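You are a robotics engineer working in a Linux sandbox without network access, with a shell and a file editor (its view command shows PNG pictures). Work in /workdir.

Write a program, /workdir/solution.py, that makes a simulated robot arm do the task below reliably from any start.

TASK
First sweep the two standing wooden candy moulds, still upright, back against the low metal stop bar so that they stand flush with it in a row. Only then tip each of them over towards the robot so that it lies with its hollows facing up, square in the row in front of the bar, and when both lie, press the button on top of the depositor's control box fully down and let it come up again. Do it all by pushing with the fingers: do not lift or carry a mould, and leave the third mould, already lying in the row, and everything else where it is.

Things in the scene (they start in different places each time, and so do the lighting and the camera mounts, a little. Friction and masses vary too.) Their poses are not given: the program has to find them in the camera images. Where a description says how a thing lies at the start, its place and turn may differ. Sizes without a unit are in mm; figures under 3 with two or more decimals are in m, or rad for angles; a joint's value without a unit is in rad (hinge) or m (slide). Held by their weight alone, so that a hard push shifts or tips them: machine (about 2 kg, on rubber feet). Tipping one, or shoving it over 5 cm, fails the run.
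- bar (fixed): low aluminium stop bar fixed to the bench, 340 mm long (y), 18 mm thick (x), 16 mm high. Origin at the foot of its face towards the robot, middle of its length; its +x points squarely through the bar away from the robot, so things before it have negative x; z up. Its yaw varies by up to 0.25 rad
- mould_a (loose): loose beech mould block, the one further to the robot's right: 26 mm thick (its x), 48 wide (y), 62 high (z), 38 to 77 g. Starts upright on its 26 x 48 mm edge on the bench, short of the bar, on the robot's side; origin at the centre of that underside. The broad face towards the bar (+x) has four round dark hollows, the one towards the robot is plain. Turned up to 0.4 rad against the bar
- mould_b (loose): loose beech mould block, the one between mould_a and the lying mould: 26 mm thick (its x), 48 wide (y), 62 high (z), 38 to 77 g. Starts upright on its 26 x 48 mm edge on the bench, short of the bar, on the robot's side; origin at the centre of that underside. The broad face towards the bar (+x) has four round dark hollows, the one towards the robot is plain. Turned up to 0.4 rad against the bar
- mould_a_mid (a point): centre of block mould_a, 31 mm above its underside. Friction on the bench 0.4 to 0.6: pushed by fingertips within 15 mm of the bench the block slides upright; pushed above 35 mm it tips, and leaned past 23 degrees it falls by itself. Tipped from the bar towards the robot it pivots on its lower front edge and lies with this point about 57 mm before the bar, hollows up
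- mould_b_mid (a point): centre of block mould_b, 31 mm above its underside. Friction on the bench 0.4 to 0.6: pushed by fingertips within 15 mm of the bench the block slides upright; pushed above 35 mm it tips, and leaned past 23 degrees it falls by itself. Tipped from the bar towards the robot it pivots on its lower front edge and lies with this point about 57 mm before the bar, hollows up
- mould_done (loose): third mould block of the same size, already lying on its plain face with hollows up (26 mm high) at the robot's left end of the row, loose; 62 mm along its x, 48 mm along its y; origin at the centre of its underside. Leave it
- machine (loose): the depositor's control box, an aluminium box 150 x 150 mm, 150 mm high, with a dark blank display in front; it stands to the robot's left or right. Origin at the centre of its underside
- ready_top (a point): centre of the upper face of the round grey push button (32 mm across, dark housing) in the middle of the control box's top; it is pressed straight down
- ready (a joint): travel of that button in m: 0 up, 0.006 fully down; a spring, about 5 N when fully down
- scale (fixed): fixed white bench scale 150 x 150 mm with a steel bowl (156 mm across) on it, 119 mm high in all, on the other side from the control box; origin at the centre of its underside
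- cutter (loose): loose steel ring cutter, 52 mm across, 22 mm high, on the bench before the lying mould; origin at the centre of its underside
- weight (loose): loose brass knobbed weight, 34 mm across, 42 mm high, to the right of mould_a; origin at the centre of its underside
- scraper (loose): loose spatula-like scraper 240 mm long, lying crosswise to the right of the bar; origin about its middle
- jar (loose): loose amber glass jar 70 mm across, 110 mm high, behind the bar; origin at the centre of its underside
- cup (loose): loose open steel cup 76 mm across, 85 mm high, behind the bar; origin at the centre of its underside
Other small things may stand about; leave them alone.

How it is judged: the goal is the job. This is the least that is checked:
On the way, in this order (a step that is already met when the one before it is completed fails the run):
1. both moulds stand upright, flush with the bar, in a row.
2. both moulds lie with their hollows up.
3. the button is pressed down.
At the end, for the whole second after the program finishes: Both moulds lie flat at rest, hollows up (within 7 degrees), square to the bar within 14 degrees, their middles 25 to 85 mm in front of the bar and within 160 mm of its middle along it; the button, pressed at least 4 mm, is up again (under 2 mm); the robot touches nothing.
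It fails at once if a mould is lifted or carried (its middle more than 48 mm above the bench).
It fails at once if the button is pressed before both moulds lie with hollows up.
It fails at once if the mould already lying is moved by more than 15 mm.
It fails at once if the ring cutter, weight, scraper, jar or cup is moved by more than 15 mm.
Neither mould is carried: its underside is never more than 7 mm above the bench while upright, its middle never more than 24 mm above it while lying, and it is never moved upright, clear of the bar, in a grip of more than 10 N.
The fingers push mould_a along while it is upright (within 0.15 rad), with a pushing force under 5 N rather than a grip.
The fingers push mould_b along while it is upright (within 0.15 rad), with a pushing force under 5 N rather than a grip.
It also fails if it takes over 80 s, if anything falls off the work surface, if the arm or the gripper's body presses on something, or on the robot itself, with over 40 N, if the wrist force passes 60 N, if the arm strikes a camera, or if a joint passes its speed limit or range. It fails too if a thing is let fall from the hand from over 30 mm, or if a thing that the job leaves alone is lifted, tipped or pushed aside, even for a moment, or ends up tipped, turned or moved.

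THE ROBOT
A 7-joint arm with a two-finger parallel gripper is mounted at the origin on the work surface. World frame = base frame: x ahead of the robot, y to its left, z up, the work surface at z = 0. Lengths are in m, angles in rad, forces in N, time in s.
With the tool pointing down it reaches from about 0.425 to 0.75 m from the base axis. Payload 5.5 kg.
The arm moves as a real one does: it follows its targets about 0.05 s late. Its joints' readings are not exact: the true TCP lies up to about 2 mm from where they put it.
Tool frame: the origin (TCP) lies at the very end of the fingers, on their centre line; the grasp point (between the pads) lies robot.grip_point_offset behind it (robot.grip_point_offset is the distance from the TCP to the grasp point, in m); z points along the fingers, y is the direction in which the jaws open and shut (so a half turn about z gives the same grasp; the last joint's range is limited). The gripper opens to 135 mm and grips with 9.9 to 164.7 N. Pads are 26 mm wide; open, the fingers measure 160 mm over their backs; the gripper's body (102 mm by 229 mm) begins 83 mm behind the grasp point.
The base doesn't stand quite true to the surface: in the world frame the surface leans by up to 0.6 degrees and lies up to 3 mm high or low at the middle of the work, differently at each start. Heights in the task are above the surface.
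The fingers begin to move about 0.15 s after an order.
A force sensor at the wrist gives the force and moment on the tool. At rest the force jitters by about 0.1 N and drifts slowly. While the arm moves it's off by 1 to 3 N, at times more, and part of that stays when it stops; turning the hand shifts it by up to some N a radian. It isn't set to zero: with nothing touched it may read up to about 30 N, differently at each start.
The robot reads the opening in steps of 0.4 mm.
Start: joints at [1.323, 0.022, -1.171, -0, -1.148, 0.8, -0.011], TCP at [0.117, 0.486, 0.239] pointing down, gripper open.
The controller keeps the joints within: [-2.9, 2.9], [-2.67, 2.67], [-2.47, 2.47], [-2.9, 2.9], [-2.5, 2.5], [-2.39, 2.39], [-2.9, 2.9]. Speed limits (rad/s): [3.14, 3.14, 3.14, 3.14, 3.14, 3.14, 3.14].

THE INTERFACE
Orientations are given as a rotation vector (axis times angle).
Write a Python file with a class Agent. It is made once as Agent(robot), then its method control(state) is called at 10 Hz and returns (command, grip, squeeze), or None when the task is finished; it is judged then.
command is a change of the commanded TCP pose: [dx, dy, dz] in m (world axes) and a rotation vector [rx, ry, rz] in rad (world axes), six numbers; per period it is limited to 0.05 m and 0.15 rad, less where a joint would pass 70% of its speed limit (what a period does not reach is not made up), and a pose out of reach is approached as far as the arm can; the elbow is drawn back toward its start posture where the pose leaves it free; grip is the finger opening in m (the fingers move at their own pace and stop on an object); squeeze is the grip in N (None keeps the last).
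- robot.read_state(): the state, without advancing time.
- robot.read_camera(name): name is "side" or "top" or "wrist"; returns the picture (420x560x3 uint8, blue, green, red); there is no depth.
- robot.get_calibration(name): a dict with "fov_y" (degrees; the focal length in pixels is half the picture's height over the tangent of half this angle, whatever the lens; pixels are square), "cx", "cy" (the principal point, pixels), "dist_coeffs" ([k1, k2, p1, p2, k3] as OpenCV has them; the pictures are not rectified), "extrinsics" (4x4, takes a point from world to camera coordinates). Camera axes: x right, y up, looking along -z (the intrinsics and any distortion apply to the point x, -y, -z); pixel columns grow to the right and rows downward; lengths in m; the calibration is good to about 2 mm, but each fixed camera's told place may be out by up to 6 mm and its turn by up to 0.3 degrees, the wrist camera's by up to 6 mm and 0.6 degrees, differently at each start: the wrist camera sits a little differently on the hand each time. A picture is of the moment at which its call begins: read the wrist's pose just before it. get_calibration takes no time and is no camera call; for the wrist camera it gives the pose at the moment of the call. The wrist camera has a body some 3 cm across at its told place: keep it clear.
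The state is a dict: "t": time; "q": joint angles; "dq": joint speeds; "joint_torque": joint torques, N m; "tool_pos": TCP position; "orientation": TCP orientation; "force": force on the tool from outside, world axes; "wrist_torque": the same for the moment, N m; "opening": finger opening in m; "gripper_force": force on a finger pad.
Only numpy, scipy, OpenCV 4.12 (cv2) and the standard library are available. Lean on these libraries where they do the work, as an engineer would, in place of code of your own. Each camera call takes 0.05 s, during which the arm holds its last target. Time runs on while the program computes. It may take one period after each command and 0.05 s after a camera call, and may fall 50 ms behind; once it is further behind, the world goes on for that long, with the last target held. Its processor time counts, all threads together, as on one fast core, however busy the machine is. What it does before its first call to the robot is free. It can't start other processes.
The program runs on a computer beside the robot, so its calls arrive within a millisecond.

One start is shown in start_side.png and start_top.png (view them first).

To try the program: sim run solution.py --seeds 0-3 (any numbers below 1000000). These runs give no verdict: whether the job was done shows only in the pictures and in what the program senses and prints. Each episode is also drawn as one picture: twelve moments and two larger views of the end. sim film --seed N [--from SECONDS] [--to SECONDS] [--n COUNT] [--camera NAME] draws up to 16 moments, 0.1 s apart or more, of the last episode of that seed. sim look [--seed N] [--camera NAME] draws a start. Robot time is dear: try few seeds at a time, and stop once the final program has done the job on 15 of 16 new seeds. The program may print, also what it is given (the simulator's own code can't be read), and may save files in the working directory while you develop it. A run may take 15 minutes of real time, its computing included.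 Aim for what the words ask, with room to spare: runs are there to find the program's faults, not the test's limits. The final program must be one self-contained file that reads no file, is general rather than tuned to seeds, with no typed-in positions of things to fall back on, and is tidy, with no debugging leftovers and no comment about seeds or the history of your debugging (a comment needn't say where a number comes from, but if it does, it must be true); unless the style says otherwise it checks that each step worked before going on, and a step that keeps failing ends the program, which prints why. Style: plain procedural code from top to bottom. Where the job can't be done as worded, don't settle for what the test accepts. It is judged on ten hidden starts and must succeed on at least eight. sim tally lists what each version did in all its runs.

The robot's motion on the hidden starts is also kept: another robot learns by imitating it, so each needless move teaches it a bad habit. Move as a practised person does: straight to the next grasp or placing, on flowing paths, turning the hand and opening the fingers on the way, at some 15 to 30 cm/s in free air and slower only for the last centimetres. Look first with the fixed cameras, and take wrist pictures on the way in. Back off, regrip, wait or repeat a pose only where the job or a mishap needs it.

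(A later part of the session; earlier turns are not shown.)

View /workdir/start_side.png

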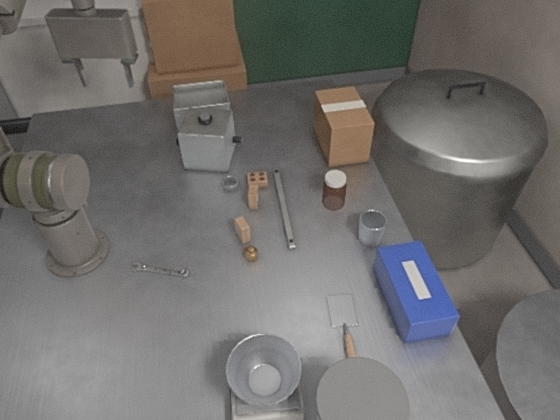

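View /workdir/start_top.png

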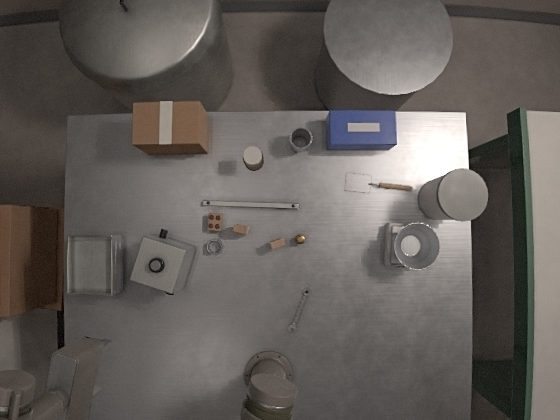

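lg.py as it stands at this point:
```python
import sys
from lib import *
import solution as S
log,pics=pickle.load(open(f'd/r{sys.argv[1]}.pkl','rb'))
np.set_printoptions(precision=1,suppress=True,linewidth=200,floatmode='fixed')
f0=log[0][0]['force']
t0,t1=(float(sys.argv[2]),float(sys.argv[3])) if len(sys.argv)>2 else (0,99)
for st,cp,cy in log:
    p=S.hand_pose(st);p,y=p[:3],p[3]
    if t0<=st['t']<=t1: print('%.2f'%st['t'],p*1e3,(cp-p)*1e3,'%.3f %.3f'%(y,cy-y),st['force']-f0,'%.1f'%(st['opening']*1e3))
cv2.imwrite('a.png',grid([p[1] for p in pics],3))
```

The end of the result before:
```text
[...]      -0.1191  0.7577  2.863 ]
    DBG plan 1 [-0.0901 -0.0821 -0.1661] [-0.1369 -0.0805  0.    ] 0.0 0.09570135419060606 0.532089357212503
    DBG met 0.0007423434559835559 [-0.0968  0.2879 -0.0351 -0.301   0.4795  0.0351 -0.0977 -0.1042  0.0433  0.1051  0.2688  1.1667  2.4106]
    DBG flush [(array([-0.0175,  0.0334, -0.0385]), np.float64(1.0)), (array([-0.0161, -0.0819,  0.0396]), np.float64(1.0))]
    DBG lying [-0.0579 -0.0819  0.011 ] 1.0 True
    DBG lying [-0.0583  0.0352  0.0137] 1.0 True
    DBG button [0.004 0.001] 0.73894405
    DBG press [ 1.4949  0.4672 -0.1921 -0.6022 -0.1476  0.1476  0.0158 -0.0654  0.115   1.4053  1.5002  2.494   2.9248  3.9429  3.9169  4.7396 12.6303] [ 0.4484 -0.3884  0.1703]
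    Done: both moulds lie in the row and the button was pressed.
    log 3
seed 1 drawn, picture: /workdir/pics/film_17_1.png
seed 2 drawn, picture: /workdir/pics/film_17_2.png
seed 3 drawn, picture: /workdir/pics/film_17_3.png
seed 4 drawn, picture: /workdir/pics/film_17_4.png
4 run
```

```bash
cd /workdir; cp solution.py ex.py; cat >> ex.py <<'E'

def job(robot, arm):
    scene = survey(robot)
    arm["opening"]=PUSH_OPENING
    box=scene["tall"][:64].reshape(16,4,2); c=box[0]; b=scene["button"]
    mids=(c+np.roll(c,-1,0))/2; m=mids[np.argmin(mids[:,1]-0*mids[:,0])]   # side facing the middle
    k=np.argmin(mids[:,0]); m=mids[k]
    d=(b-m)/np.linalg.norm(b-m); f=np.array([*m,np.arctan2(d[1],d[0])]); print(f)
    v=pose_at(f,-0.04,0,0.22)
    yield from move(arm, swing(arm["pose"],v)+[(v,FAST,0)])
    for z in (0.143,0.125,0.11,0.095):
        yield from move(arm,[(pose_at(f,-0.03,0,z),NEAR,0.003),(pose_at(f,-0.024,0,z),PUSH,0)],CREEP)
        r=yield from feel(arm,np.r_[d,0],0.007,0.025,1.5)
        print(z,relative(place_of(hand_pose(arm["state"])),f),None if r is None else r[-2:])
        yield from move(arm,[(pose_at(f,-0.03,0,z),NEAR,0)])
E
sim run ex.py --seeds 3; sim film --seed 2 --from 3.8 --to 7 --n 12 --camera wrist
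```

```text
seed 3: ran (13.71 s, 0.06 s of it while the program computed)
  peaks (forces smoothed over 0.04 s; joint_speed as a share of its limit): {'wrist_N': 4.05, 'joint_speed': 0.15}
  printed:
    [0.44195795 0.34205113 0.16      ]
    0.143 [-0.01320117  0.00030257  0.00017329] [0.48347788 2.42224813]
    0.125 [-0.0132482   0.00029455  0.0002351 ] [0.34554019 2.50001394]
    0.11 [-0.01326868  0.00029169  0.00023847] [0.23025909 2.2271044 ]
    0.095 [-0.01324001 -0.00035787  0.00031443] [-0.27989518  3.68928222]
seed 3 drawn, picture: /workdir/pics/film_18_3.png
1 run
picture: /workdir/pics/part_0_2.png
```

View /workdir/pics/part_0_2.png

```bash
cd /workdir; python3 lg.py 4 2 24
```

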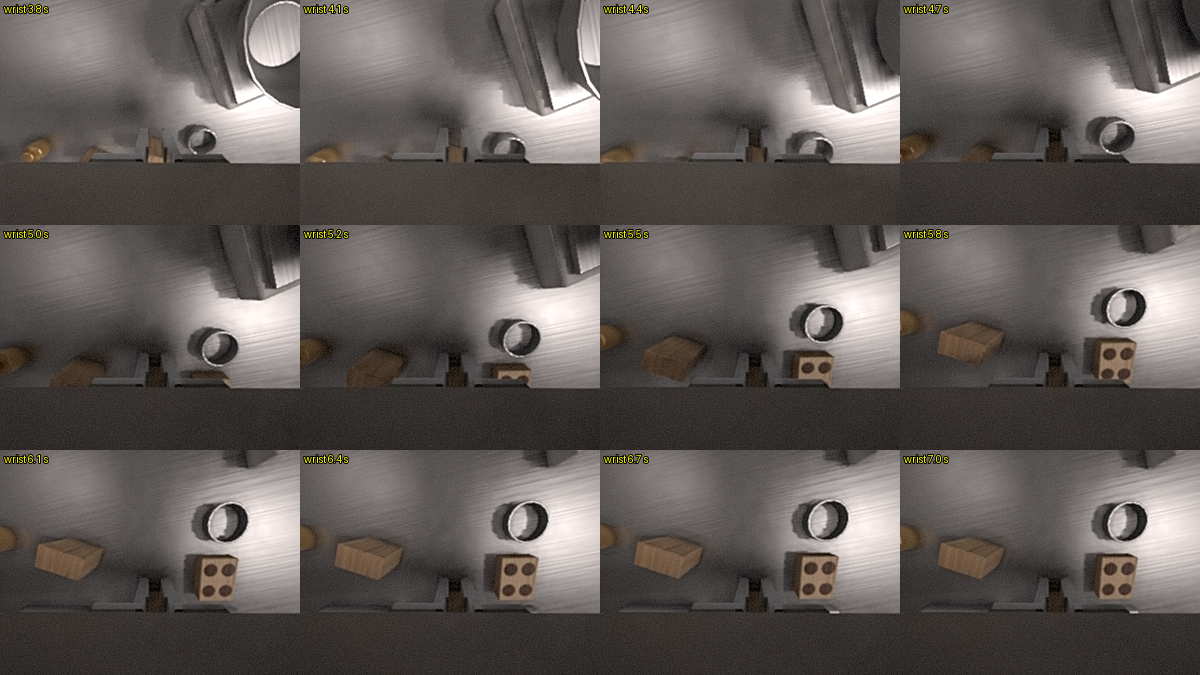

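```text
2.04 [455.5 307.3 219.8] [ 6.9 -8.8 -1.9] 0.024 -0.035 [-0.2 -0.6  0.1] 18.1
2.14 [472.0 289.4 218.7] [ 6.9 -8.7 -1.9] -0.054 -0.035 [-0.4 -0.2  0.1] 18.1
2.24 [487.2 272.8 217.6] [ 5.7 -7.4 -1.8] -0.125 -0.030 [-0.8  0.2  0.1] 18.1
2.34 [499.3 259.5 216.7] [ 4.1 -5.5 -1.7] -0.183 -0.022 [-0.1 -0.4 -0.1] 18.1
2.49 [506.8 250.3 215.3] [ 2.3 -3.7 -1.8] -0.220 -0.012 [-0.9  0.2 -0.2] 18.1
2.59 [511.5 242.7 214.4] [ 1.2 -4.2 -5.0] -0.243 -0.009 [0.0 0.2 1.6] 18.1
2.69 [512.6 234.4 207.2] [ 0.5 -3.6 -4.5] -0.259 -0.002 [-0.8 -0.6 -0.4] 18.1
2.79 [513.9 228.1 197.6] [-2.7 -3.9 -2.7] -0.263 0.004 [ 0.6 -0.1 -0.8] 18.1
2.89 [510.9 220.4 188.1] [-3.1 -4.7 -4.2] -0.258 0.006 [-1.0  0.3 -0.2] 18.1
2.99 [506.7 210.2 174.9] [-3.7 -6.4 -6.4] -0.250 0.006 [ 0.4 -0.5  0.6] 18.1
3.09 [501.2 196.5 157.3] [-4.3 -7.8 -8.4] -0.240 0.007 [0.1 0.3 0.4] 18.1
3.19 [494.9 181.6 138.2] [-3.8 -7.1 -7.5] -0.230 0.007 [-0.6 -0.7  0.0] 18.1
3.29 [489.7 169.1 122.1] [-2.9 -5.3 -5.3] -0.222 0.007 [ 0.0 -1.0 -0.5] 18.1
3.39 [486.1 160.1 109.4] [-2.3 -3.8 -4.6] -0.215 0.006 [-0.1 -0.7  0.3] 18.1
3.49 [482.9 153.8  96.8] [-1.1 -2.4 -5.4] -0.211 0.005 [-0.6 -0.6  0.6] 18.1
3.59 [479.3 149.8  82.7] [ 1.7 -0.5 -5.6] -0.208 0.004 [-0.7 -1.0  0.4] 18.1
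3.69 [479.9 149.2  69.9] [ 0.9 -0.0 -7.3] -0.207 0.002 [-0.4 -0.8  0.4] 18.1
3.79 [482.0 149.8  57.8] [-1.1 -0.6 -9.9] -0.206 0.001 [-0.3 -0.1  1.0] 18.1
3.89 [482.0 149.8  43.5] [-1.0 -0.6 -8.7] -0.206 0.001 [-0.2 -0.1  0.3] 18.1
3.99 [481.7 149.7  31.9] [-0.2 -0.6 -5.2] -0.205 0.000 [ 0.0  0.0 -0.5] 18.1
4.09 [482.1 149.7  24.1] [-0.0 -0.8 -4.2] -0.205 -0.000 [ 0.2 -0.7  0.2] 18.1
4.19 [483.1 149.3  17.6] [ 0.4 -0.7 -3.5] -0.205 0.000 [-0.7 -0.1  0.5] 18.1
4.29 [484.8 148.2  11.8] [ 3.1 -0.5 -0.9] -0.205 -0.000 [0.1 0.1 0.2] 18.1
4.39 [488.6 146.6   7.3] [ 5.5 -0.2  2.9] -0.205 0.000 [-1.3 -0.6 -0.8] 18.1
4.49 [498.5 146.1   7.8] [ 2.2 -1.2  2.1] -0.205 0.000 [-0.2  0.6  0.1] 18.1
4.59 [505.2 144.3   8.8] [ 2.1 -1.3  1.0] -0.205 0.000 [-0.5 -0.1  0.3] 18.1
4.69 [511.6 142.4   9.3] [ 2.3 -1.2  0.3] -0.205 0.000 [-0.5 -0.6  0.6] 18.1
4.79 [518.1 140.5   9.5] [ 2.3 -1.2 -0.1] -0.205 0.000 [ 0.1  0.0 -0.3] 18.1
4.89 [524.6 138.7   9.6] [ 2.4 -1.2 -0.4] -0.205 0.000 [-0.3 -0.6 -0.0] 18.1
4.99 [531.1 136.9   9.6] [ 2.5 -1.2 -0.5] -0.205 0.000 [-0.9 -0.2 -0.4] 18.1
5.09 [537.7 135.2   9.5] [ 2.6 -1.1 -0.5] -0.205 0.000 [-0.4 -0.5 -0.4] 18.1
5.19 [544.3 133.7   9.5] [ 2.6 -1.0 -0.5] -0.205 0.000 [-0.5 -0.3 -0.1] 18.1
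5.29 [551.0 132.3   9.5] [ 2.6 -1.0 -0.5] -0.205 0.000 [-0.8  0.2 -0.3] 18.1
5.39 [557.7 130.9   9.5] [ 2.6 -1.0 -0.5] -0.205 0.000 [-1.1  0.3 -0.2] 18.1
5.49 [564.4 129.5   9.5] [ 2.7 -1.0 -0.5] -0.205 0.000 [-1.0 -0.1 -0.0] 18.1
5.59 [571.1 128.1   9.5] [ 2.7 -1.0 -0.5] -0.205 0.000 [-1.0  0.3 -0.1] 18.1
5.69 [577.7 126.7   9.5] [ 2.7 -1.0 -0.5] -0.205 0.000 [-0.3 -0.2 -0.1] 18.1
5.79 [584.4 125.3   9.5] [ 2.7 -1.0 -0.5] -0.205 0.000 [-0.5  0.1 -0.1] 18.1
5.89 [591.1 123.9   9.5] [ 2.7 -1.0 -0.5] -0.205 0.000 [-0.4 -0.6  0.0] 18.1
5.99 [596.1 122.9   9.5] [ 0.9 -0.6 -0.5] -0.205 0.000 [-0.5 -0.1  0.3] 18.1
6.09 [597.7 122.5   9.5] [-0.1 -0.3 -0.5] -0.205 0.000 [-0.8  0.1  0.1] 18.1
6.19 [598.0 122.5   9.5] [ 0.1 -0.4 -0.5] -0.205 0.000 [-0.6 -0.0 -0.1] 18.1
6.29 [598.3 122.4   9.5] [ 0.2 -0.5 -0.5] -0.205 -0.000 [-0.4 -0.2 -0.2] 18.1
6.39 [598.7 122.3   9.5] [ 0.3 -0.5 -0.5] -0.205 -0.000 [-0.3 -0.3 -0.3] 18.1
6.49 [599.1 122.2   9.5] [ 0.4 -0.4 -0.5] -0.205 -0.000 [-0.6 -0.3  0.1] 18.1
6.59 [600.0 122.1   9.6] [-0.0 -0.5 -0.6] -0.205 -0.000 [-0.5 -0.3 -0.1] 18.1
6.69 [600.5 122.0   9.6] [ 0.0 -0.5 -0.6] -0.205 0.000 [-0.7 -0.2 -0.1] 18.1
6.79 [600.5 121.9   9.6] [ 0.4 -0.5 -0.6] -0.204 -0.000 [-2.5  0.8  1.6] 18.1
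6.89 [600.5 121.9   9.6] [-2.6  0.2  1.0] -0.204 -0.000 [-2.0  0.3  1.0] 18.1
6.99 [599.2 121.6  11.9] [-5.2  1.3  1.7] -0.204 -0.000 [ 0.7 -0.4  0.2] 18.1
7.09 [595.9 121.0  16.2] [-3.0  2.1  2.3] -0.207 0.003 [-0.4 -1.3 -0.1] 18.1
7.19 [594.1 121.5  21.3] [-1.7  1.7  6.5] -0.207 0.002 [-0.2 -0.2 -0.7] 18.1
7.29 [590.2 121.8  32.5] [ 1.4  1.6 10.5] -0.206 0.002 [-1.1 -0.9 -0.6] 18.1
7.39 [590.2 122.8  50.7] [0.5 0.7 9.4] -0.205 0.001 [-0.4 -0.1 -0.5] 18.1
7.49 [590.4 123.6  66.9] [-0.5 -0.0  4.7] -0.205 0.000 [-0.0 -0.1  0.7] 18.1
7.59 [588.8 123.4  77.2] [-1.5 -1.3  3.3] -0.205 0.000 [ 0.4 -0.4  0.7] 18.1
7.69 [585.5 122.8  86.3] [-3.8 -4.5  0.5] -0.205 0.000 [-0.7 -0.1 -0.9] 18.1
7.79 [579.0 119.0  93.0] [-4.7 -5.9 -3.6] -0.202 -0.003 [0.1 0.6 0.7] 18.1
7.89 [567.4 111.6  93.2] [-2.4 -5.3 -2.9] -0.202 -0.002 [-0.9 -0.9  0.2] 18.1
7.99 [556.0 102.5  93.3] [-5.0 -6.3 -1.7] -0.203 -0.002 [-0.3  0.3  0.3] 18.1
8.09 [539.5  90.3  94.7] [-6.9 -7.5 -1.4] -0.203 -0.001 [-0.2 -0.0  1.3] 18.1
8.19 [521.8  77.5  96.5] [-5.5 -6.6 -1.6] -0.204 -0.001 [ 0.0 -0.7  0.3] 18.1
8.29 [507.8  67.3  98.0] [-3.2 -5.0 -1.9] -0.204 -0.001 [-1.0 -0.1 -0.0] 18.1
8.39 [498.4  60.2  98.2] [-2.1 -3.8 -2.6] -0.204 -0.001 [-0.1 -0.3  0.1] 18.1
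8.49 [491.8  54.5  95.0] [-2.6 -3.3 -4.0] -0.204 -0.001 [ 0.4 -1.1  0.1] 18.1
8.59 [486.4  50.3  87.7] [-1.2 -2.0 -5.3] -0.204 -0.000 [ 0.3 -0.6 -0.5] 18.1
8.69 [482.5  48.3  77.6] [ 1.8 -0.6 -5.1] -0.205 -0.000 [-0.4 -0.7 -0.6] 18.1
8.79 [482.2  47.9  67.6] [ 2.1 -0.3 -8.3] -0.205 0.000 [-0.3 -0.9  0.5] 18.1
8.89 [484.8  48.2  54.7] [ -0.5  -0.5 -10.4] -0.205 0.000 [ 0.1 -0.3  0.6] 18.1
8.99 [484.7  48.2  40.0] [-0.2 -0.5 -7.8] -0.205 0.000 [-1.0 -0.4  0.4] 18.1
9.09 [484.8  48.2  29.3] [ 0.3 -0.7 -4.5] -0.205 0.000 [-0.5 -0.4 -0.2] 18.1
9.19 [485.5  47.9  22.0] [ 0.2 -0.5 -4.0] -0.204 -0.000 [-0.0 -0.4 -0.4] 18.1
9.29 [487.0  47.5  15.7] [ 1.0 -0.6 -3.0] -0.205 0.000 [-0.2 -0.5 -0.1] 18.1
9.39 [488.6  46.5   9.6] [ 4.7 -0.7  0.9] -0.205 0.000 [-1.8 -0.5 -0.9] 18.1
9.49 [495.2  45.2   7.1] [ 4.6 -0.9  3.0] -0.205 0.000 [-0.9 -0.6 -0.7] 18.1
9.59 [504.5  43.8   8.2] [ 2.0 -1.2  1.6] -0.205 0.000 [-0.2 -0.5  0.1] 18.1
9.69 [510.8  41.8   9.0] [ 2.4 -1.3  0.7] -0.205 0.000 [-0.2 -0.5 -0.2] 18.1
9.79 [517.5  39.7   9.4] [ 2.4 -1.2  0.1] -0.205 0.000 [-0.7 -0.4 -0.1] 18.1
9.89 [524.1  37.7   9.6] [ 2.4 -1.3 -0.2] -0.205 0.000 [-0.5 -0.4 -0.7] 18.1
9.99 [530.7  35.7   9.6] [ 2.5 -1.2 -0.4] -0.205 0.000 [-0.6 -0.2  0.3] 18.1
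10.09 [537.3  33.8   9.5] [ 2.6 -1.2 -0.5] -0.205 0.000 [-0.2 -0.5  0.1] 18.1
10.19 [544.0  32.1   9.5] [ 2.6 -1.1 -0.5] -0.205 0.000 [-0.9 -0.6  0.1] 18.1
10.29 [550.8  30.6   9.5] [ 2.7 -1.0 -0.5] -0.205 0.000 [-0.4 -0.6 -0.3] 18.1
10.39 [557.6  29.2   9.5] [ 2.7 -1.0 -0.5] -0.205 0.000 [-0.9 -0.2  0.2] 18.1
10.49 [564.4  27.8   9.5] [ 2.7 -1.0 -0.5] -0.205 0.000 [-1.0 -0.5 -0.4] 18.1
10.59 [571.2  26.4   9.5] [ 2.7 -1.0 -0.5] -0.205 0.000 [-0.5 -0.4 -0.2] 18.1
10.69 [576.4  25.3   9.5] [ 0.9 -0.6 -0.5] -0.205 0.000 [0.4 0.3 0.2] 18.1
10.79 [577.9  25.0   9.5] [-0.2 -0.4 -0.5] -0.205 0.000 [-0.4 -0.2  0.2] 18.1
10.89 [578.2  24.9   9.5] [ 0.1 -0.4 -0.5] -0.205 0.000 [-0.3 -0.4  0.1] 18.1
10.99 [578.5  24.9   9.5] [ 0.3 -0.5 -0.5] -0.205 -0.000 [-0.1 -0.5 -0.1] 18.1
11.09 [578.8  24.8   9.5] [ 0.4 -0.5 -0.5] -0.205 -0.000 [-0.3 -0.4 -0.0] 18.1
11.19 [579.7  24.7   9.6] [ 0.0 -0.5 -0.6] -0.205 0.000 [-0.2 -0.5  0.0] 18.1
11.29 [580.2  24.6   9.6] [-0.0 -0.5 -0.6] -0.205 0.000 [-0.4 -0.2  0.2] 18.1
11.39 [580.5  24.5   9.6] [ 0.2 -0.5 -0.6] -0.205 -0.000 [-1.6 -0.2  1.1] 18.1
11.49 [580.6  24.4   9.5] [ 0.6 -0.5 -0.5] -0.205 -0.000 [-3.1  0.4  1.8] 18.1
11.59 [580.6  24.4   9.5] [-2.3  0.1  1.0] -0.204 -0.000 [-2.6  0.1  1.3] 18.1
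11.69 [579.5  24.3  12.0] [-5.2  1.0  1.5] -0.205 -0.000 [ 0.7 -0.6 -0.1] 18.1
11.79 [576.1  24.2  16.3] [-3.0  1.3  2.0] -0.205 -0.000 [-0.4 -0.3  0.5] 18.1
11.89 [574.4  24.2  21.2] [-1.7  1.5  5.8] -0.206 0.002 [ 0.6 -0.6 -0.5] 18.1
11.99 [570.2  24.1  31.4] [ 1.7  1.8 10.1] -0.207 0.002 [-0.9 -0.7 -0.4] 18.1
12.09 [570.3  24.3  49.0] [0.7 1.7 9.4] -0.206 0.002 [-0.7 -0.0 -0.2] 18.1
12.19 [570.7  25.0  65.2] [-0.2  1.1  4.9] -0.206 0.001 [ 0.4 -0.7  0.9] 18.1
12.29 [571.4  25.4  75.7] [0.6 0.5 3.1] -0.205 0.001 [ 0.1 -0.6 -0.1] 18.1
12.39 [575.4  25.5  86.4] [ 2.1 -0.8 -1.1] -0.205 0.001 [-0.4 -0.3  1.4] 18.1
12.49 [581.0  25.7  91.8] [ 4.9 -2.6 -3.9] -0.205 -0.000 [-0.9 -1.0  0.2] 18.1
12.59 [590.5  24.5  91.6] [ 5.2 -3.4 -3.6] -0.202 -0.002 [-0.4 -0.8 -0.6] 18.1
12.69 [602.2  22.1  90.8] [ 7.0 -3.7 -2.8] -0.202 -0.002 [-0.5 -0.8  0.4] 18.1
12.79 [614.0  19.7  90.5] [ 4.7 -3.2 -2.5] -0.203 -0.002 [0.1 0.0 0.1] 18.1
12.94 [622.9  17.0  90.0] [ 5.0 -3.0 -2.0] -0.203 -0.002 [-1.2 -0.1  0.3] 18.1
13.04 [632.1  13.3  89.5] [ 3.4 -2.7 -1.5] -0.203 -0.001 [ 0.1 -0.1 -0.1] 18.1
13.14 [638.6   9.7  88.0] [ 1.8 -1.4 -2.1] -0.204 -0.000 [-0.1 -0.5  0.5] 18.1
13.24 [641.1   7.6  84.0] [ 1.2 -0.3 -3.4] -0.205 0.000 [-0.5 -0.3 -0.5] 18.1
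13.34 [641.6   7.0  80.3] [ 0.8  0.3 -7.2] -0.205 0.000 [-0.2 -0.4  1.1] 18.1
13.44 [643.2   7.0  71.3] [-0.9  0.3 -9.4] -0.205 0.000 [-0.0 -0.1  0.5] 18.1
13.54 [642.7   7.0  60.2] [-0.5  0.3 -5.4] -0.205 0.000 [-0.7 -0.0 -0.6] 18.1
13.64 [640.7   7.0  52.1] [-1.3  0.9 -2.0] -0.205 0.000 [ 0.6 -0.3  0.5] 18.1
13.74 [636.8   7.0  45.5] [-2.8  2.0  3.5] -0.205 0.000 [ 0.3 -0.7 -1.8] 18.1
13.84 [631.2   6.9  45.8] [-3.6  3.4  3.2] -0.205 0.001 [ 0.2 -1.7 -0.2] 18.1
13.94 [624.3   8.3  47.5] [-3.4  3.4  1.5] -0.207 0.002 [ 0.1 -0.3  0.1] 18.1
14.04 [617.6  10.5  48.6] [-3.3  2.6  0.4] -0.206 0.002 [-0.3 -0.2  0.1] 18.1
14.14 [610.9  12.6  49.1] [-3.2  1.8 -0.1] -0.206 0.001 [ 0.3 -0.1  0.6] 18.1
14.24 [604.7  14.4  49.4] [-2.6  1.2 -0.4] -0.205 0.000 [-0.5 -0.2 -0.2] 18.1
14.34 [600.4  15.6  50.9] [-1.1  0.6  0.8] -0.205 -0.000 [-0.3  0.2 -0.7] 18.1
14.44 [599.4  15.9  52.8] [0.8 0.1 3.5] -0.205 -0.000 [-0.3 -0.5  0.0] 18.1
14.54 [601.7  15.9  59.1] [ 0.8 -0.4  6.5] -0.205 -0.000 [-1.0 -0.6 -1.2] 18.1
14.64 [605.1  16.0  73.7] [ 0.7 -1.2  5.1] -0.205 -0.000 [-0.6  0.2  0.1] 18.1
14.74 [609.2  16.1  88.0] [-1.1 -1.7  0.0] -0.205 -0.000 [ 0.1 -0.2  1.3] 18.1
14.89 [610.4  16.1  93.9] [-0.0 -0.8  0.0] -0.205 -0.000 [-0.6 -0.1 -0.7] 18.1
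14.99 [611.8  16.6  97.4] [ 1.9  2.9 -0.3] -0.204 -0.001 [-0.7 -0.9  0.3] 18.1
15.09 [613.5  21.5  97.9] [ 3.8  3.9 -1.0] -0.206 0.001 [-1.9 -0.0  0.1] 18.1
15.19 [618.9  29.9  96.8] [ 4.0  5.4 -1.0] -0.206 0.001 [-0.4 -0.0 -0.3] 18.1
15.29 [626.8  42.9  95.4] [ 4.5  7.1 -1.2] -0.206 0.001 [-0.7 -0.6  0.4] 18.1
15.39 [636.7  60.1  93.5] [ 5.0  8.2 -1.4] -0.205 0.000 [-0.6 -0.9  0.7] 18.1
15.49 [646.2  77.0  91.4] [ 3.9  5.9 -1.0] -0.204 -0.001 [-0.4  0.2  0.6] 18.1
15.59 [652.9  89.3  90.0] [ 2.7  3.4 -0.6] -0.204 -0.001 [-0.2 -0.1  0.0] 18.1
15.69 [657.6  97.3  88.4] [ 1.7  1.9 -1.4] -0.204 -0.001 [-0.1 -0.1  0.5] 18.1
15.79 [660.6 102.5  84.4] [ 1.3  1.2 -3.3] -0.204 -0.000 [-0.4  0.2  0.8] 18.1
15.89 [661.2 105.0  79.5] [ 1.4 -0.0 -6.2] -0.204 -0.000 [-0.1  0.3  1.1] 18.1
15.99 [663.2 105.7  72.1] [-0.6 -0.7 -9.0] -0.205 -0.000 [-0.0 -0.9  1.1] 18.1
16.09 [663.1 105.7  61.6] [-0.6 -0.7 -6.2] -0.205 -0.000 [-0.5  0.4  0.0] 18.1
16.19 [661.4 105.6  53.1] [-1.3 -0.1 -2.6] -0.205 0.000 [ 0.4 -0.2  0.1] 18.1
16.29 [657.5 106.5  45.6] [-2.7  0.1  3.4] -0.205 0.000 [ 0.5 -0.3 -1.6] 18.1
16.39 [651.9 107.9  45.4] [-3.5  0.0  3.6] -0.205 0.000 [-0.0 -0.7 -0.4] 18.1
16.49 [645.0 109.4  47.2] [-3.3 -0.0  1.8] -0.205 0.000 [ 0.2 -0.9  0.2] 18.1
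16.59 [638.3 110.8  48.4] [-3.3 -0.1  0.6] -0.205 -0.000 [-0.1 -0.4  0.4] 18.1
16.69 [631.5 112.2  49.0] [-3.1 -0.1 -0.0] -0.205 -0.000 [-0.5 -0.4 -0.2] 18.1
16.79 [625.2 113.5  49.4] [-2.6 -0.2 -0.3] -0.205 -0.000 [-0.5 -0.7 -0.2] 18.1
16.89 [620.7 114.4  50.7] [-1.1 -0.4  0.8] -0.205 -0.000 [-0.8 -0.7  0.1] 18.1
16.99 [619.7 114.6  52.8] [ 0.7 -0.8  3.4] -0.205 -0.000 [ 0.1 -0.6  0.1] 18.1
17.09 [621.8 115.0  58.9] [ 0.9 -1.7  6.5] -0.205 -0.000 [-0.2  0.3 -0.8] 18.1
17.19 [625.0 115.5  73.7] [ 1.0 -2.9  5.0] -0.205 -0.000 [-0.9 -0.6 -0.3] 18.1
17.29 [629.0 116.1  88.2] [-0.7 -4.0 -0.2] -0.203 -0.002 [0.3 0.3 1.0] 18.1
17.44 [629.8 114.5  95.7] [ 0.2 -3.1  2.0] -0.203 -0.002 [-0.7 -0.3 -2.1] 18.1
17.54 [629.9 112.4 105.6] [-0.3 -2.6  5.0] -0.205 -0.002 [0.0 0.2 0.2] 13.6
17.64 [628.1 109.5 117.0] [-0.1 -2.2 10.3] -0.207 -0.002 [-0.6 -0.4 -1.1] 1.9
17.74 [625.6 106.2 134.5] [ 0.3 -2.0 13.3] -0.211 -0.001 [-0.4 -1.1 -1.2] 0.4
17.84 [624.1 102.6 155.1] [-0.7 -2.4 10.2] -0.214 -0.002 [ 0.2 -0.0  0.7] 0.4
17.94 [621.3  97.3 173.1] [-1.7 -3.6  8.3] -0.219 -0.003 [-0.1 -0.6 -0.0] 0.4
18.04 [616.7  89.0 188.8] [-2.5 -4.9  6.3] -0.227 -0.004 [-0.4 -0.7  0.6] 0.4
18.14 [610.8  77.6 201.8] [-3.4 -6.1  3.7] -0.238 -0.006 [ 0.1  0.1 -0.3] 0.4
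18.24 [605.2  63.9 213.3] [-5.5 -7.0 -1.6] -0.252 -0.006 [1.3 0.3 1.6] 0.4
18.34 [594.0  48.4 217.6] [-2.4 -6.9 -3.0] -0.267 -0.006 [-0.3 -0.8  0.3] 0.4
18.44 [585.1  32.4 217.6] [-2.0 -7.3 -2.6] -0.282 -0.007 [-0.2  0.3  0.6] 0.4
18.54 [576.1  14.0 216.7] [-3.6 -9.2 -1.7] -0.300 -0.009 [ 0.2  0.6 -0.9] 0.4
18.64 [564.2  -8.2 216.5] [ -4.2 -10.9  -1.5] -0.321 -0.010 [0.3 0.2 0.4] 0.4
18.74 [551.6 -32.3 216.6] [ -4.2 -11.0  -1.6] -0.345 -0.010 [0.6 1.0 0.0] 0.4
18.84 [538.9 -56.5 216.6] [ -4.2 -11.0  -1.6] -0.368 -0.010 [ 0.8 -0.1 -0.4] 0.4
18.94 [526.3 -80.7 216.6] [ -4.2 -11.1  -1.6] -0.392 -0.010 [-0.1  0.4 -0.1] 0.4
19.04 [ 513.7 -104.8  216.7] [ -4.2 -11.2  -1.7] -0.415 -0.010 [-0.5 -0.4 -0.4] 0.4
19.14 [ 501.1 -129.0  216.7] [ -4.2 -11.3  -1.7] -0.439 -0.010 [ 0.4 -0.5 -0.2] 0.4
19.24 [ 488.5 -152.9  216.7] [ -4.1 -11.3  -1.7] -0.462 -0.010 [-0.6 -1.1  0.5] 0.4
19.34 [ 476.9 -174.9  216.7] [-3.2 -9.7 -1.7] -0.484 -0.008 [-0.7 -0.7  0.1] 0.4
19.44 [ 467.5 -192.8  216.7] [-2.0 -7.6 -1.7] -0.501 -0.006 [-0.2 -0.0 -0.6] 0.4
19.59 [ 461.2 -206.6  216.4] [-2.1 -6.2 -1.4] -0.514 -0.005 [-0.4  0.2 -0.2] 0.4
19.69 [ 455.5 -219.1  216.1] [-2.8 -6.1 -1.1] -0.525 -0.005 [-0.4 -0.9 -0.3] 0.4
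19.79 [ 448.9 -231.5  215.8] [-2.5 -6.2 -0.8] -0.537 -0.005 [-0.6  0.1  0.2] 0.4
19.89 [ 442.3 -243.9  215.8] [-2.2 -6.3 -0.8] -0.549 -0.005 [-0.9  0.2 -0.2] 0.4
19.99 [ 435.5 -255.9  215.8] [-1.5 -6.4 -0.8] -0.561 -0.005 [-0.4 -0.9 -0.2] 0.4
20.09 [ 429.7 -265.5  215.8] [ 0.1 -5.1 -1.0] -0.570 -0.003 [-0.6 -0.2 -0.1] 0.4
20.19 [ 425.6 -272.4  215.4] [ 0.9 -4.7 -3.2] -0.577 -0.002 [-0.2 -0.1  0.0] 0.4
20.29 [ 425.3 -278.9  212.6] [-0.8 -2.3 -6.6] -0.582 -0.001 [-0.1 -1.0  0.8] 0.4
20.39 [ 424.7 -281.6  204.9] [-0.7 -0.5 -6.2] -0.584 -0.000 [-0.2 -0.2 -0.1] 0.4
20.49 [ 424.3 -281.8  196.7] [-0.3 -0.4 -4.6] -0.584 -0.000 [-0.2  0.4 -0.1] 0.4
20.59 [ 424.2 -281.7  189.2] [-0.2 -0.5 -3.6] -0.584 -0.000 [-0.3 -0.1 -0.1] 0.4
20.69 [ 424.0 -281.6  183.6] [-0.1 -0.6 -1.6] -0.584 -0.000 [ 0.0  0.0 -0.6] 0.4
20.79 [ 424.0 -281.6  181.2] [-0.0 -0.6 -0.2] -0.584 0.000 [-0.5  0.0 -0.1] 0.4
20.89 [ 424.1 -281.7  180.3] [-0.1 -0.5 -0.3] -0.584 0.000 [-0.5 -0.4  0.0] 0.4
20.99 [ 424.1 -281.7  179.2] [-0.1 -0.5 -0.2] -0.584 -0.000 [-0.5 -0.2 -0.1] 0.4
21.09 [ 424.1 -281.7  178.1] [-0.1 -0.5 -0.1] -0.584 0.000 [-0.3  0.2 -0.1] 0.4
21.19 [ 424.1 -281.6  177.1] [-0.1 -0.6 -0.1] -0.584 -0.000 [-0.6 -0.0  0.1] 0.4
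21.29 [ 424.0 -281.6  176.0] [-0.1 -0.6  0.0] -0.584 0.000 [-0.4  0.1  0.1] 0.4
21.39 [ 423.8 -281.8  174.9] [ 0.1 -0.4  0.1] -0.584 0.000 [-0.3 -0.2 -0.2] 0.4
21.49 [ 423.6 -282.2  173.8] [0.4 0.0 0.2] -0.584 0.000 [-0.2 -0.3  0.0] 0.4
21.59 [ 423.6 -282.2  172.8] [0.4 0.0 0.2] -0.584 0.000 [-0.4 -0.4  0.1] 0.4
21.69 [ 423.6 -282.2  171.7] [ 0.4 -0.0  0.3] -0.584 0.000 [-0.4 -0.3  0.4] 0.4
21.79 [ 423.6 -282.2  171.0] [ 0.4  0.0 -0.0] -0.584 0.000 [-0.4 -0.3  0.3] 0.4
21.89 [ 423.7 -282.3  170.6] [ 0.2  0.1 -0.6] -0.584 0.000 [-0.1 -0.6  0.4] 0.4
21.99 [ 423.8 -282.3  169.8] [ 0.2  0.1 -0.8] -0.584 0.000 [-0.1 -0.7  0.2] 0.4
22.09 [ 423.8 -282.3  169.0] [ 0.2  0.1 -1.0] -0.584 0.000 [-0.1 -0.5  1.8] 0.4
22.19 [ 423.8 -282.3  168.1] [ 0.2  0.1 -1.1] -0.584 0.000 [-0.5  0.3  2.5] 0.4
22.29 [ 423.8 -282.3  167.1] [ 0.2  0.1 -1.1] -0.584 0.000 [-0.4  0.6  3.1] 0.4
22.39 [ 423.8 -282.3  166.1] [ 0.2  0.1 -1.1] -0.584 0.000 [-0.2  0.4  3.7] 0.4
22.49 [ 423.8 -282.3  165.1] [ 0.2  0.1 -1.1] -0.584 0.000 [-0.7  0.5  4.0] 0.4
22.59 [ 423.8 -282.3  164.1] [ 0.2  0.1 -1.1] -0.584 0.000 [-0.6  0.5  4.4] 0.4
22.69 [ 423.8 -282.3  163.3] [ 0.2  0.1 -1.3] -0.584 0.000 [-1.4  2.0 13.0] 0.4
22.79 [ 423.8 -282.3  163.4] [0.2 0.1 1.6] -0.584 0.000 [-1.7  1.9 10.5] 0.4
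22.89 [ 425.2 -283.3  165.7] [-1.2  1.1  6.4] -0.584 0.000 [-1.6 -0.1  2.6] 0.4
22.99 [ 426.2 -284.0  175.9] [-2.2  1.8  7.3] -0.584 0.000 [-0.9 -0.6 -0.7] 0.4
23.09 [ 426.0 -283.8  189.2] [-2.0  1.6  4.5] -0.584 0.000 [-0.5 -0.1  0.1] 0.4
23.19 [ 425.4 -283.4  199.2] [-1.4  1.2  0.7] -0.584 0.000 [-0.2 -0.6  0.4] 0.4
23.29 [ 425.1 -283.2  204.1] [-1.1  1.0 -2.1] -0.584 0.000 [-0.7 -0.1  0.6] 0.4
```

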